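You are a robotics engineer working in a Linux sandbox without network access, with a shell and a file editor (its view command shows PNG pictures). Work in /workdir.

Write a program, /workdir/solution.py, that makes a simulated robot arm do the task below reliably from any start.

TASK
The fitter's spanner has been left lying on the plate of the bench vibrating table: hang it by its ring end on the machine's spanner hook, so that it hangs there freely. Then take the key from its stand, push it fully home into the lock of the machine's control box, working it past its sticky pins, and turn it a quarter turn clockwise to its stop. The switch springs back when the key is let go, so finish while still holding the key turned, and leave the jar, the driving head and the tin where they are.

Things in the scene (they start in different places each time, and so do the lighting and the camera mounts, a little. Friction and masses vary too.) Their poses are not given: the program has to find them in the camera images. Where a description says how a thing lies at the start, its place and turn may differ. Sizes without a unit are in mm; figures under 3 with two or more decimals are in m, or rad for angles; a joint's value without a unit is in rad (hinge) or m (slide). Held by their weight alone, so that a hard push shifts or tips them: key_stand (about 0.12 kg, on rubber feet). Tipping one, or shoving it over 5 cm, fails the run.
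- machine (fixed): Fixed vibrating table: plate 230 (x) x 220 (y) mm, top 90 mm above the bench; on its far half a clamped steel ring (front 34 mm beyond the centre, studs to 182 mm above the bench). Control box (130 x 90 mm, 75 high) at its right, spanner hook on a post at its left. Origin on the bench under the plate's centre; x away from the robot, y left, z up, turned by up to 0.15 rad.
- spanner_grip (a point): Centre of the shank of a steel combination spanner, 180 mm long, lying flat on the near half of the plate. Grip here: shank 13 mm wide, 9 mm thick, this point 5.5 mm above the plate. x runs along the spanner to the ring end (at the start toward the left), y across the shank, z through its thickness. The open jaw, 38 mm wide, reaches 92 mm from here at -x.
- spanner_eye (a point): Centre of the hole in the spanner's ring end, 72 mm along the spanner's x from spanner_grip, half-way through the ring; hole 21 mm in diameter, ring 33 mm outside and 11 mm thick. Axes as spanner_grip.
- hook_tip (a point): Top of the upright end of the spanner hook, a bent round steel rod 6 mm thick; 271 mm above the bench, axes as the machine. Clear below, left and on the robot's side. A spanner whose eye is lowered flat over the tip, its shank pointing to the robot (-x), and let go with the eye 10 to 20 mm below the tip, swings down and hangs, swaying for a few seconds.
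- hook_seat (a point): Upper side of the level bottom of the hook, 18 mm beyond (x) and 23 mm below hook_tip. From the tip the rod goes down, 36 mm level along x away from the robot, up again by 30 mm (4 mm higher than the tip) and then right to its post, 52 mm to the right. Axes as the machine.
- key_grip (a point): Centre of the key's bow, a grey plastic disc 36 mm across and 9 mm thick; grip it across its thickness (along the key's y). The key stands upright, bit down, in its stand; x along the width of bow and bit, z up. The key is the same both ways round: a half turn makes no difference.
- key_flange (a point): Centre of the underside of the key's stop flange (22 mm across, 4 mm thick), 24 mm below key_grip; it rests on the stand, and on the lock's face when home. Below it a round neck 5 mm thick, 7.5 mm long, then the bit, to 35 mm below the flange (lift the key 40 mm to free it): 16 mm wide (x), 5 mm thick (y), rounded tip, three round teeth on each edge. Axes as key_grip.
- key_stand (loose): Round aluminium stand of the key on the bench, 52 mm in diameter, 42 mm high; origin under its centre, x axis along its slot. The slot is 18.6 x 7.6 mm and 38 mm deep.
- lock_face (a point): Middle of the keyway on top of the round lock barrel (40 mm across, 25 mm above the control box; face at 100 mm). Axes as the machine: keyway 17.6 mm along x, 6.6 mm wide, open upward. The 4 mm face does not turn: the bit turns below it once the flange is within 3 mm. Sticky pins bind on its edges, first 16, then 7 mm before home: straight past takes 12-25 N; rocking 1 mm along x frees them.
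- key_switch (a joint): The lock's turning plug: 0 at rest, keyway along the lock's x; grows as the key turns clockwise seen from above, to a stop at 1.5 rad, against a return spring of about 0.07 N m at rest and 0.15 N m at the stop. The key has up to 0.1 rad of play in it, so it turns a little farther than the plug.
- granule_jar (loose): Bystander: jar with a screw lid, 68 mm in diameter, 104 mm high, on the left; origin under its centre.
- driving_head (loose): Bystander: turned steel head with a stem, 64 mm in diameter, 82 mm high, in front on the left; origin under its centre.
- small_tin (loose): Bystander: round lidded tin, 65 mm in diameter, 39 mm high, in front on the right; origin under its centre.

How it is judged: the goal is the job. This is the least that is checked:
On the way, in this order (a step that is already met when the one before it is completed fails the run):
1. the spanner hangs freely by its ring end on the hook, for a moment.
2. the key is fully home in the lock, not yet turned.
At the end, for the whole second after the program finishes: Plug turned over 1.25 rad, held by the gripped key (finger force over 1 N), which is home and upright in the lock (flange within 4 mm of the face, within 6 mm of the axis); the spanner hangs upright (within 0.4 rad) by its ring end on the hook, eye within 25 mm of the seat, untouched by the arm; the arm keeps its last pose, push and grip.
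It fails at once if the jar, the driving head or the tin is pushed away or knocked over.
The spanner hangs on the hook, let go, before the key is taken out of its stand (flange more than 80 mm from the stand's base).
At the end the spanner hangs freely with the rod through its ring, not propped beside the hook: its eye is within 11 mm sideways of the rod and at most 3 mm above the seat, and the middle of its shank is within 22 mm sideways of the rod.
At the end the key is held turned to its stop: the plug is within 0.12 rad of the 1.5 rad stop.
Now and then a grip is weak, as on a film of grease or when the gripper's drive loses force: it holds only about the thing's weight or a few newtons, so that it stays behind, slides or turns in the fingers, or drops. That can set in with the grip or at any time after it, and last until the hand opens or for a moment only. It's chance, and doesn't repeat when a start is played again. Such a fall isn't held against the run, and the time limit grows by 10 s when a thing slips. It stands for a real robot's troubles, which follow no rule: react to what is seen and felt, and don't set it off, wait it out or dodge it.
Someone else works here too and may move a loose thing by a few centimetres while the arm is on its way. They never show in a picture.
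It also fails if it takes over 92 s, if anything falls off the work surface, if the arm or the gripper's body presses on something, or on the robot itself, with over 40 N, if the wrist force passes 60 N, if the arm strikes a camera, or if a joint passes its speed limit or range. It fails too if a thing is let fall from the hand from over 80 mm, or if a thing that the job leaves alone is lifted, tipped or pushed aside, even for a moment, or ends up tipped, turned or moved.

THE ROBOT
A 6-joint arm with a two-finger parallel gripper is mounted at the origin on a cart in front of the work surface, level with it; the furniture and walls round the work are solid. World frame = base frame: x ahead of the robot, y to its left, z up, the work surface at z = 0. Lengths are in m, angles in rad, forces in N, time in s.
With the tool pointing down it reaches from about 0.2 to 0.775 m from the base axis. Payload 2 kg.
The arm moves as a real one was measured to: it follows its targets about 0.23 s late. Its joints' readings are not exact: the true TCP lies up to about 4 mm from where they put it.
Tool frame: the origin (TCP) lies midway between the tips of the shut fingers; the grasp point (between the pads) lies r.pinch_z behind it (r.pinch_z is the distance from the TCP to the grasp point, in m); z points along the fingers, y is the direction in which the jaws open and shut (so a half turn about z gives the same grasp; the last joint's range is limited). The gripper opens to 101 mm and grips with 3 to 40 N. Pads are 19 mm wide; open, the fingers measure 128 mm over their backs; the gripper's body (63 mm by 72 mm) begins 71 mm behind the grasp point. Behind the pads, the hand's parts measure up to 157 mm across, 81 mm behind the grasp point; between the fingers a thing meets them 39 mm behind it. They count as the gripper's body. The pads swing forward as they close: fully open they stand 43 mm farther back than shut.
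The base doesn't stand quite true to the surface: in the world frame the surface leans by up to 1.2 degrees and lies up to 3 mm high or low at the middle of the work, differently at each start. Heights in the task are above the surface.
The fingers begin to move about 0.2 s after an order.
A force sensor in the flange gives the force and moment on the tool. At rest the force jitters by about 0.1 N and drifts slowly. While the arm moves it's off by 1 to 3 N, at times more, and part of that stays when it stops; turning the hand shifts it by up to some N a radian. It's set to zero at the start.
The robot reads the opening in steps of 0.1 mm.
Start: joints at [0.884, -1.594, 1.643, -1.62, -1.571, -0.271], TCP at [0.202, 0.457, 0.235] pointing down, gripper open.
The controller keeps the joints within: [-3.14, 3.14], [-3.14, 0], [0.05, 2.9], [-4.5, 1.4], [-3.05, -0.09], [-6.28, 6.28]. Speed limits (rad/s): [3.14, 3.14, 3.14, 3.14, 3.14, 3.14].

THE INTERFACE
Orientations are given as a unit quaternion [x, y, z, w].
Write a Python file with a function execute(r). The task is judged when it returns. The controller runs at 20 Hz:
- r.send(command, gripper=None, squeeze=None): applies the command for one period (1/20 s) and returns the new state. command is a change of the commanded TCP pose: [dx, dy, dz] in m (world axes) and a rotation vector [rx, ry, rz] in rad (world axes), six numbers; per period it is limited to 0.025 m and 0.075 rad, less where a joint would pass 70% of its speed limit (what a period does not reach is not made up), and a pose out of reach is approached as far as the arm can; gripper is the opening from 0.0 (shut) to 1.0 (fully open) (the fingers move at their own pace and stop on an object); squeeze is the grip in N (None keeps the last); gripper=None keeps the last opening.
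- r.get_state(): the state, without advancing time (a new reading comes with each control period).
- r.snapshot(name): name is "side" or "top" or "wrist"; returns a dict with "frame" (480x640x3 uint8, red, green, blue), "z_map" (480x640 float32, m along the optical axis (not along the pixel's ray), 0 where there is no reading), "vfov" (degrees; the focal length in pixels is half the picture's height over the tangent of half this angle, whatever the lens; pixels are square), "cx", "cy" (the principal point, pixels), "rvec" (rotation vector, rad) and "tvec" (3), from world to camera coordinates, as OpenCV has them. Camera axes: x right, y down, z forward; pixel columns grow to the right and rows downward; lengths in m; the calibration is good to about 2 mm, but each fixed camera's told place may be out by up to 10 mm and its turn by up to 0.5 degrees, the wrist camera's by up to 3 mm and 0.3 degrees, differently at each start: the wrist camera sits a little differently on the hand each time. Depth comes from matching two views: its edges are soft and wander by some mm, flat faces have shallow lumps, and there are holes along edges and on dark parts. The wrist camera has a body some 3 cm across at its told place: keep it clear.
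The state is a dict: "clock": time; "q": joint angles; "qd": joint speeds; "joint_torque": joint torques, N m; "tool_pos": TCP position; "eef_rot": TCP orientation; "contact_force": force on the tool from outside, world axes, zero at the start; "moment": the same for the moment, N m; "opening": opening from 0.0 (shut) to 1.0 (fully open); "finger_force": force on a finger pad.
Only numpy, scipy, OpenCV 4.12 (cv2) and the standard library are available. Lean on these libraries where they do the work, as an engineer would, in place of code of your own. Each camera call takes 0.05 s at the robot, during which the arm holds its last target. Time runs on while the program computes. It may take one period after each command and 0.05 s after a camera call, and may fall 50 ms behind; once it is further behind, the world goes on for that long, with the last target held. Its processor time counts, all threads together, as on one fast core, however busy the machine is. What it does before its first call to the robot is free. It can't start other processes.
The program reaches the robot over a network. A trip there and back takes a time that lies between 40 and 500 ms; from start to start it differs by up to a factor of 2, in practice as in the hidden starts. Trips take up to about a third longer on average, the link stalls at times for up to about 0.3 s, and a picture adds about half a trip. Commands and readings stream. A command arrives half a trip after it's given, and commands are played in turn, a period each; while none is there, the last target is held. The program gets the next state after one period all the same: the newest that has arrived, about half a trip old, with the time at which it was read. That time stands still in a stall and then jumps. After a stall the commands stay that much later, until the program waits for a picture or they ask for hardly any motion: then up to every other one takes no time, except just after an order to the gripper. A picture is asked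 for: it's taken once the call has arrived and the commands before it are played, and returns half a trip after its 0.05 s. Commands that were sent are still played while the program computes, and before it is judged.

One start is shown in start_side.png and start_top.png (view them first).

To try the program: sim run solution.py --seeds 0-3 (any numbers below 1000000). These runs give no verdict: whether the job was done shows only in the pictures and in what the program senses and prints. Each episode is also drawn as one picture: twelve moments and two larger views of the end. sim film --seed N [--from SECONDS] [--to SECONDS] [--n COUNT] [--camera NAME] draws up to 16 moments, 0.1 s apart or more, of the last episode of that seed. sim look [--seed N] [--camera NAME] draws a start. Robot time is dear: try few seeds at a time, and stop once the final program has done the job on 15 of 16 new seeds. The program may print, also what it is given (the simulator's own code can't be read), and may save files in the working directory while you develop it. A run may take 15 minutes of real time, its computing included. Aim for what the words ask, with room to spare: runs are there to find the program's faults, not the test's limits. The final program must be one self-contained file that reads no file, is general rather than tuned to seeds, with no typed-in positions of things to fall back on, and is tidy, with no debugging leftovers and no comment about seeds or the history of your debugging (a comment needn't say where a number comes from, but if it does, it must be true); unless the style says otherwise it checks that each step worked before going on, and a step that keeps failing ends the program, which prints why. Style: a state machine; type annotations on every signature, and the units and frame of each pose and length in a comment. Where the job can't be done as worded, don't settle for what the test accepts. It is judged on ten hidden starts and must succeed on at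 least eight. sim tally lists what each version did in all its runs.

View /workdir/start_side.png

View /workdir/start_top.png

```bash
cd /workdir; ls -la; sim --help; sim run --help; sim film --help; sim look --help; nproc; python3 -V; python3 -c "import matplotlib"
```

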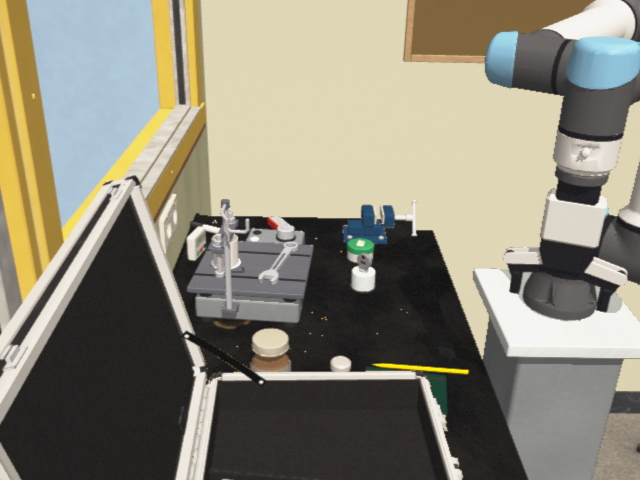

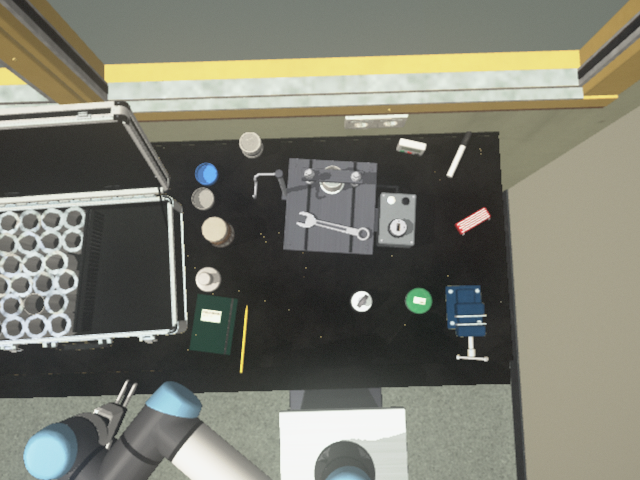

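```text
total 848
drwxr-xr-x  3 agent agent   4096 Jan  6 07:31 .
drwxr-xr-x 23 root  root    4096 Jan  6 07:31 ..
drwxr-xr-x  2 agent agent   4096 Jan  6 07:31 pics
-rw-r--r--  1 agent agent 418002 Jan  1  1970 start_side.png
-rw-r--r--  1 agent agent 430197 Jan  1  1970 start_top.png
usage: sim [-h] {run,look,film,tally} ...

positional arguments:
  {run,look,film,tally}

options:
  -h, --help            show this help message and exit
usage: sim run [-h] [--seeds SEEDS] [--film] program

positional arguments:
  program

options:
  -h, --help     show this help message and exit
  --seeds SEEDS
  --film
usage: sim film [-h] [--seed SEED] [--from START] [--to STOP] [--n N]
                [--camera CAMERA]

options:
  -h, --help       show this help message and exit
  --seed SEED
  --from START
  --to STOP
  --n N
  --camera CAMERA
usage: sim look [-h] [--seed SEED] [--camera CAMERA]

options:
  -h, --help       show this help message and exit
  --seed SEED
  --camera CAMERA
4
Python 3.13.15
Traceback (most recent call last):
  File "<string>", line 1, in <module>
    import matplotlib
ModuleNotFoundError: No module named 'matplotlib'
```

```bash
cd /workdir; for s in 0 1 2 3 4 5; do sim look --seed $s --camera top; done; sim look --seed 0 --camera wrist; sim look --seed 0; ls pics; sim tally
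```

```text
picture: /workdir/pics/look_1.png
picture: /workdir/pics/look_2.png
picture: /workdir/pics/look_3.png
picture: /workdir/pics/look_4.png
picture: /workdir/pics/look_5.png
picture: /workdir/pics/look_6.png
picture: /workdir/pics/look_7.png
picture: /workdir/pics/look_8.png
look_1.png
look_2.png
look_3.png
look_4.png
look_5.png
look_6.png
look_7.png
look_8.png
no runs yet
```

```bash
cd /workdir; python3 -c "
import cv2,numpy as np
im=[cv2.imread(f'pics/look_{i}.png') for i in range(1,9)]
print([i.shape for i in im])
c=[cv2.resize(i[100:400,150:520],None,fx=1.7,fy=1.7) for i in im[:6]]
cv2.imwrite('m.png',np.vstack([np.hstack(c[:3]),np.hstack(c[3:])]))
"
```

View /workdir/m.png

View /workdir/pics/look_7.png

View /workdir/pics/look_8.png

```text
[(480, 640, 3), (480, 640, 3), (480, 640, 3), (480, 640, 3), (480, 640, 3), (480, 640, 3), (480, 640, 3), (480, 640, 3)]
```

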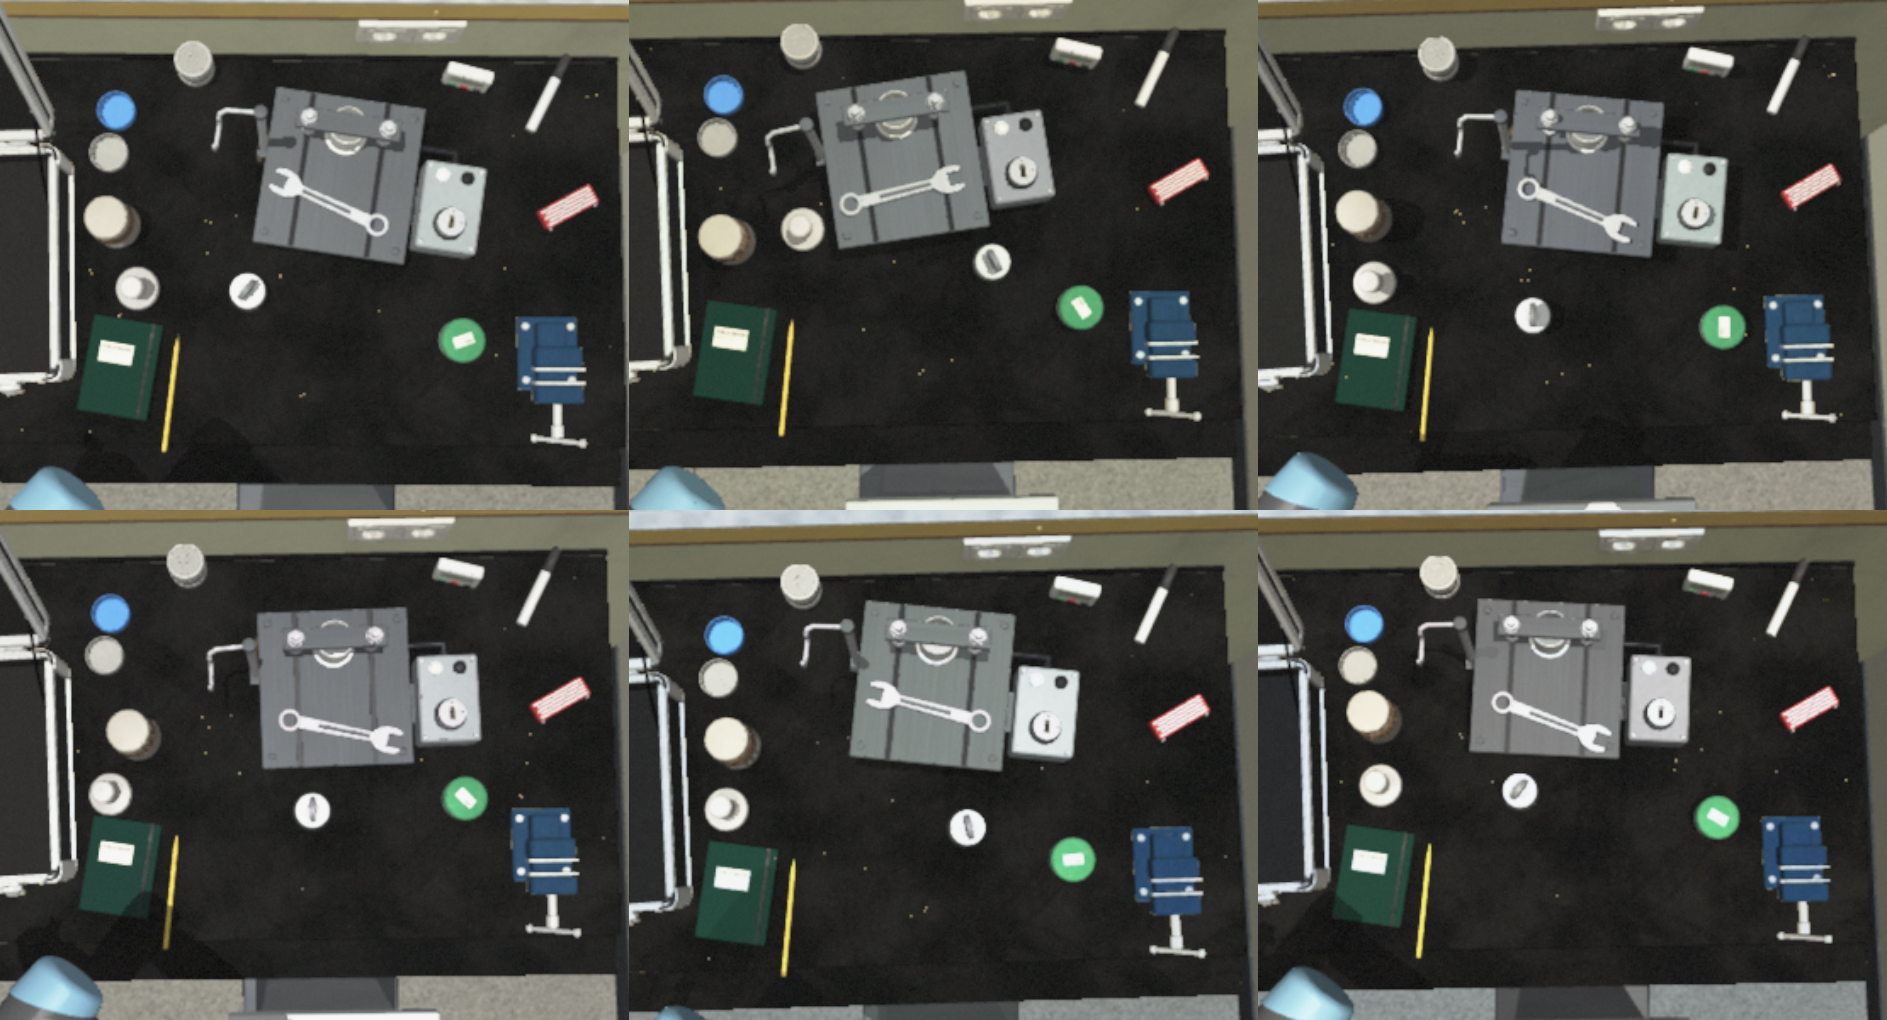

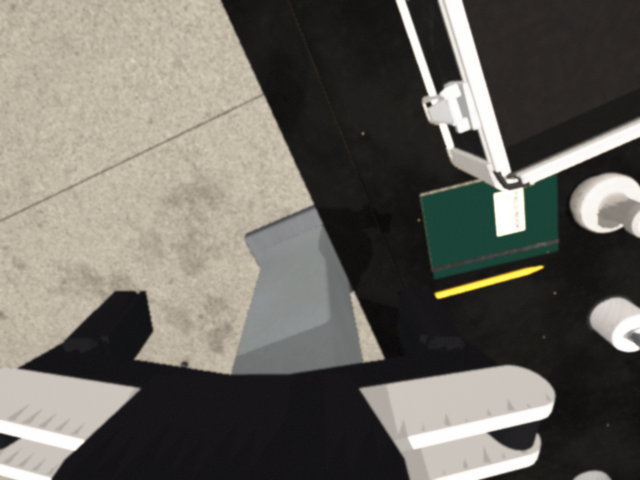

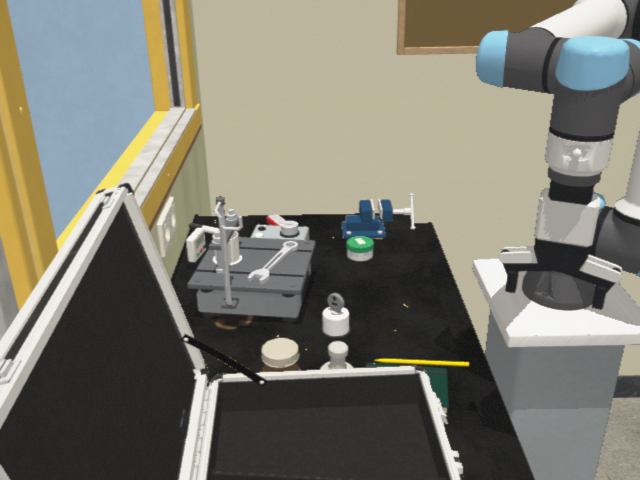

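```bash
cd /workdir; mkdir -p dev data; cat > dev/cap0.py <<'E'
import numpy as np, pickle, time
from scipy.spatial.transform import Rotation as R
def execute(r):
    s=r.get_state(); print(s, r.pinch_z, [a for a in dir(r) if not a.startswith('_')])
    out={}
    for n in ['top','side','wrist']:
        out[n]=r.snapshot(n); print(n, r.get_state()['clock'],{k:v for k,v in out[n].items() if k not in('frame','z_map')})
    out['s']=s
    w=out['wrist']; Rc=R.from_rotvec(w['rvec']).as_matrix(); pc=-Rc.T@w['tvec']
    Rt=R.from_quat(s['eef_rot']).as_matrix()
    print(Rt); print('cam in tool',Rt.T@(pc-s['tool_pos']),'\n',Rt.T@Rc.T)
    for n in ['top','side']:
        w=out[n]; Rc=R.from_rotvec(w['rvec']).as_matrix(); print(n,-Rc.T@w['tvec'])
    for i in range(30):
        s=r.send([0,0,0.01 if i<10 else 0,0,0,0],gripper=0.0 if i>0 else None)
        print(round(s['clock'],3),np.round(s['tool_pos'],4),round(s['opening'],3),np.round(s['contact_force'],2),s['finger_force'])
    out['w2']=r.snapshot('wrist')
    pickle.dump(out,open('/workdir/data/c0.pkl','wb'))
E
sim run dev/cap0.py --seeds 0; ls data
```

```text
seed 0: ran (3.84 s)
  peaks (forces smoothed over 0.04 s; joint_speed as a share of its limit): {'wrist_N': 0.92, 'joint_speed': 0.18}
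  printed:
    {'clock': 0.0, 'q': array([ 0.883692, -1.5939  ,  1.6434  , -1.6203  , -1.5708  , -0.271308]), 'qd': array([ 0.00116136, -0.0005106 , -0.00176554, -0.00035343, -0.00138214,
           -0.00012503]), 'joint_torque': array([ 6.79130185e-03, -2.14708990e+01, -2.24733221e+01, -2.42920110e+00,
           -2.24197595e-02,  1.90730297e-02]), 'tool_pos': array([0.20195216, 0.45739334, 0.23499387]), 'eef_rot': array([8.37830094e-01, 5.45931070e-01, 2.30478610e-06, 1.19757208e-06]), 'contact_force': array([0., 0., 0.]), 'moment': array([-5.97932999e-05, -8.41310832e-04,  5.08917672e-04]), 'finger_force': 0.0, 'opening': 1.0003174603174603} 0.015 ['Unreachable', 'get_state', 'pinch_z', 'send', 'snapshot']
    top 0.1917 {'vfov': 44.952988839589196, 'cx': 317.9520132235226, 'cy': 244.89508228986134, 'rvec': array([ 2.1680721 , -2.1694421 ,  0.09130485]), 'tvec': array([0.07396234, 0.5612431 , 1.45778131])}
    side 0.45 {'vfov': 39.73960101060824, 'cx': 314.23459168133803, 'cy': 230.53849645416307, 'rvec': array([-0.01859806, -2.66968779,  1.65092133]), 'tvec': array([0.52802668, 0.12688572, 1.44891557])}
    wrist 0.7083 {'vfov': 66.15188212688497, 'cx': 313.9492986748968, 'cy': 236.11946930861987, 'rvec': array([-2.71918209,  0.5720037 ,  0.10658007]), 'tvec': array([-0.01853504,  0.39405394,  0.58949321])}
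    [[ 4.03918534e-01  9.14794959e-01  5.16962193e-06]
     [ 9.14794959e-01 -4.03918534e-01  5.09784824e-07]
     [ 2.55445470e-06  4.52323254e-06 -1.00000000e+00]]
    cam in tool [ 0.08010614  0.01784531 -0.17279397] 
     [[ 1.14031015e-03 -9.32750143e-01 -3.60521663e-01]
     [ 9.99999347e-01  1.03532587e-03  4.84323325e-04]
     [-7.84952444e-05 -3.60521980e-01  9.32750715e-01]]
    top [0.42224714 0.05932953 1.50458564]
    side [0.53232958 1.23499042 0.76530542]
    0.758 [0.2019 0.4574 0.235 ] 1.0 [-0.03  0.16  0.12] 0.0
    0.808 [0.2019 0.4574 0.235 ] 1.0 [ 0.11 -0.21  0.07] 0.0
    0.858 [0.202  0.4574 0.235 ] 1.0 [-0.03 -0.3   0.13] 0.0
    0.908 [0.2019 0.4574 0.235 ] 1.0 [ 0.11 -0.12 -0.25] 0.0
    0.958 [0.2019 0.4573 0.2357] 1.0 [-0.54 -0.3  -0.92] 0.0
    1.008 [0.2018 0.4573 0.2384] 1.0 [ 0.49  0.41 -1.75] 0.0
    1.058 [0.2019 0.4573 0.2432] 1.0 [-0.35  0.77 -1.24] 0.0
    1.108 [0.202  0.4574 0.2496] 0.996 [ 0.34  0.88 -0.88] 0.0
    1.158 [0.2021 0.4576 0.2571] 0.969 [ 0.33  0.16 -0.88] 0.0
    1.208 [0.2022 0.4577 0.2655] 0.931 [ 0.95  1.29 -1.21] 0.0
    1.258 [0.2023 0.4578 0.2744] 0.886 [-0.63  0.18 -0.6 ] 0.0
    1.308 [0.2023 0.4579 0.2837] 0.832 [-2.02  0.74 -1.09] 0.0
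    1.358 [0.2024 0.4579 0.2932] 0.769 [-0.22  2.15 -1.7 ] 0.0
    1.408 [0.2024 0.458  0.3029] 0.7 [-0.21  1.47 -0.97] 0.0
    1.458 [0.2025 0.4581 0.312 ] 0.624 [ 0.01 -0.21 -0.43] 0.0
    1.508 [0.2025 0.458  0.3191] 0.541 [0.78 0.68 0.01] 0.0
    1.558 [0.2024 0.4579 0.3243] 0.454 [-0.9   0.51  0.32] 0.0
    1.608 [0.2023 0.4578 0.3278] 0.374 [0.08 1.2  0.36] 0.0
    1.658 [0.2022 0.4577 0.3302] 0.31 [0.54 0.26 0.07] 0.0
    1.708 [0.2021 0.4576 0.3319] 0.247 [ 0.18  0.36 -0.38] 0.0
    1.758 [0.2021 0.4575 0.3329] 0.183 [ 0.06  0.22 -0.92] 0.0
    1.808 [0.202  0.4575 0.3336] 0.121 [ 0.05  0.45 -0.83] 0.0
    1.858 [0.202  0.4575 0.3341] 0.058 [ 0.1  -0.35 -0.7 ] 0.0
    1.908 [0.202  0.4574 0.3344] 0.004 [ 0.21  0.   -0.66] 0.0
    1.958 [0.202  0.4574 0.3346] 0.0 [ 0.28 -0.01 -0.68] 0.0
    2.008 [0.202  0.4574 0.3348] -0.0 [ 0.32  0.28 -0.53] 0.0
    2.058 [0.202  0.4574 0.3348] -0.0 [ 0.22  0.46 -0.65] 0.0
    2.108 [0.202  0.4574 0.3349] -0.0 [-0.06  0.34 -0.74] 0.0
    2.158 [0.202  0.4574 0.3349] -0.0 [-0.08  0.51 -0.82] 0.0
    2.208 [0.2019 0.4574 0.3349] -0.0 [-0.31  0.45 -0.72] 0.0
seed 0 drawn, picture: /workdir/pics/film_1_0.png
1 run
c0.pkl
```

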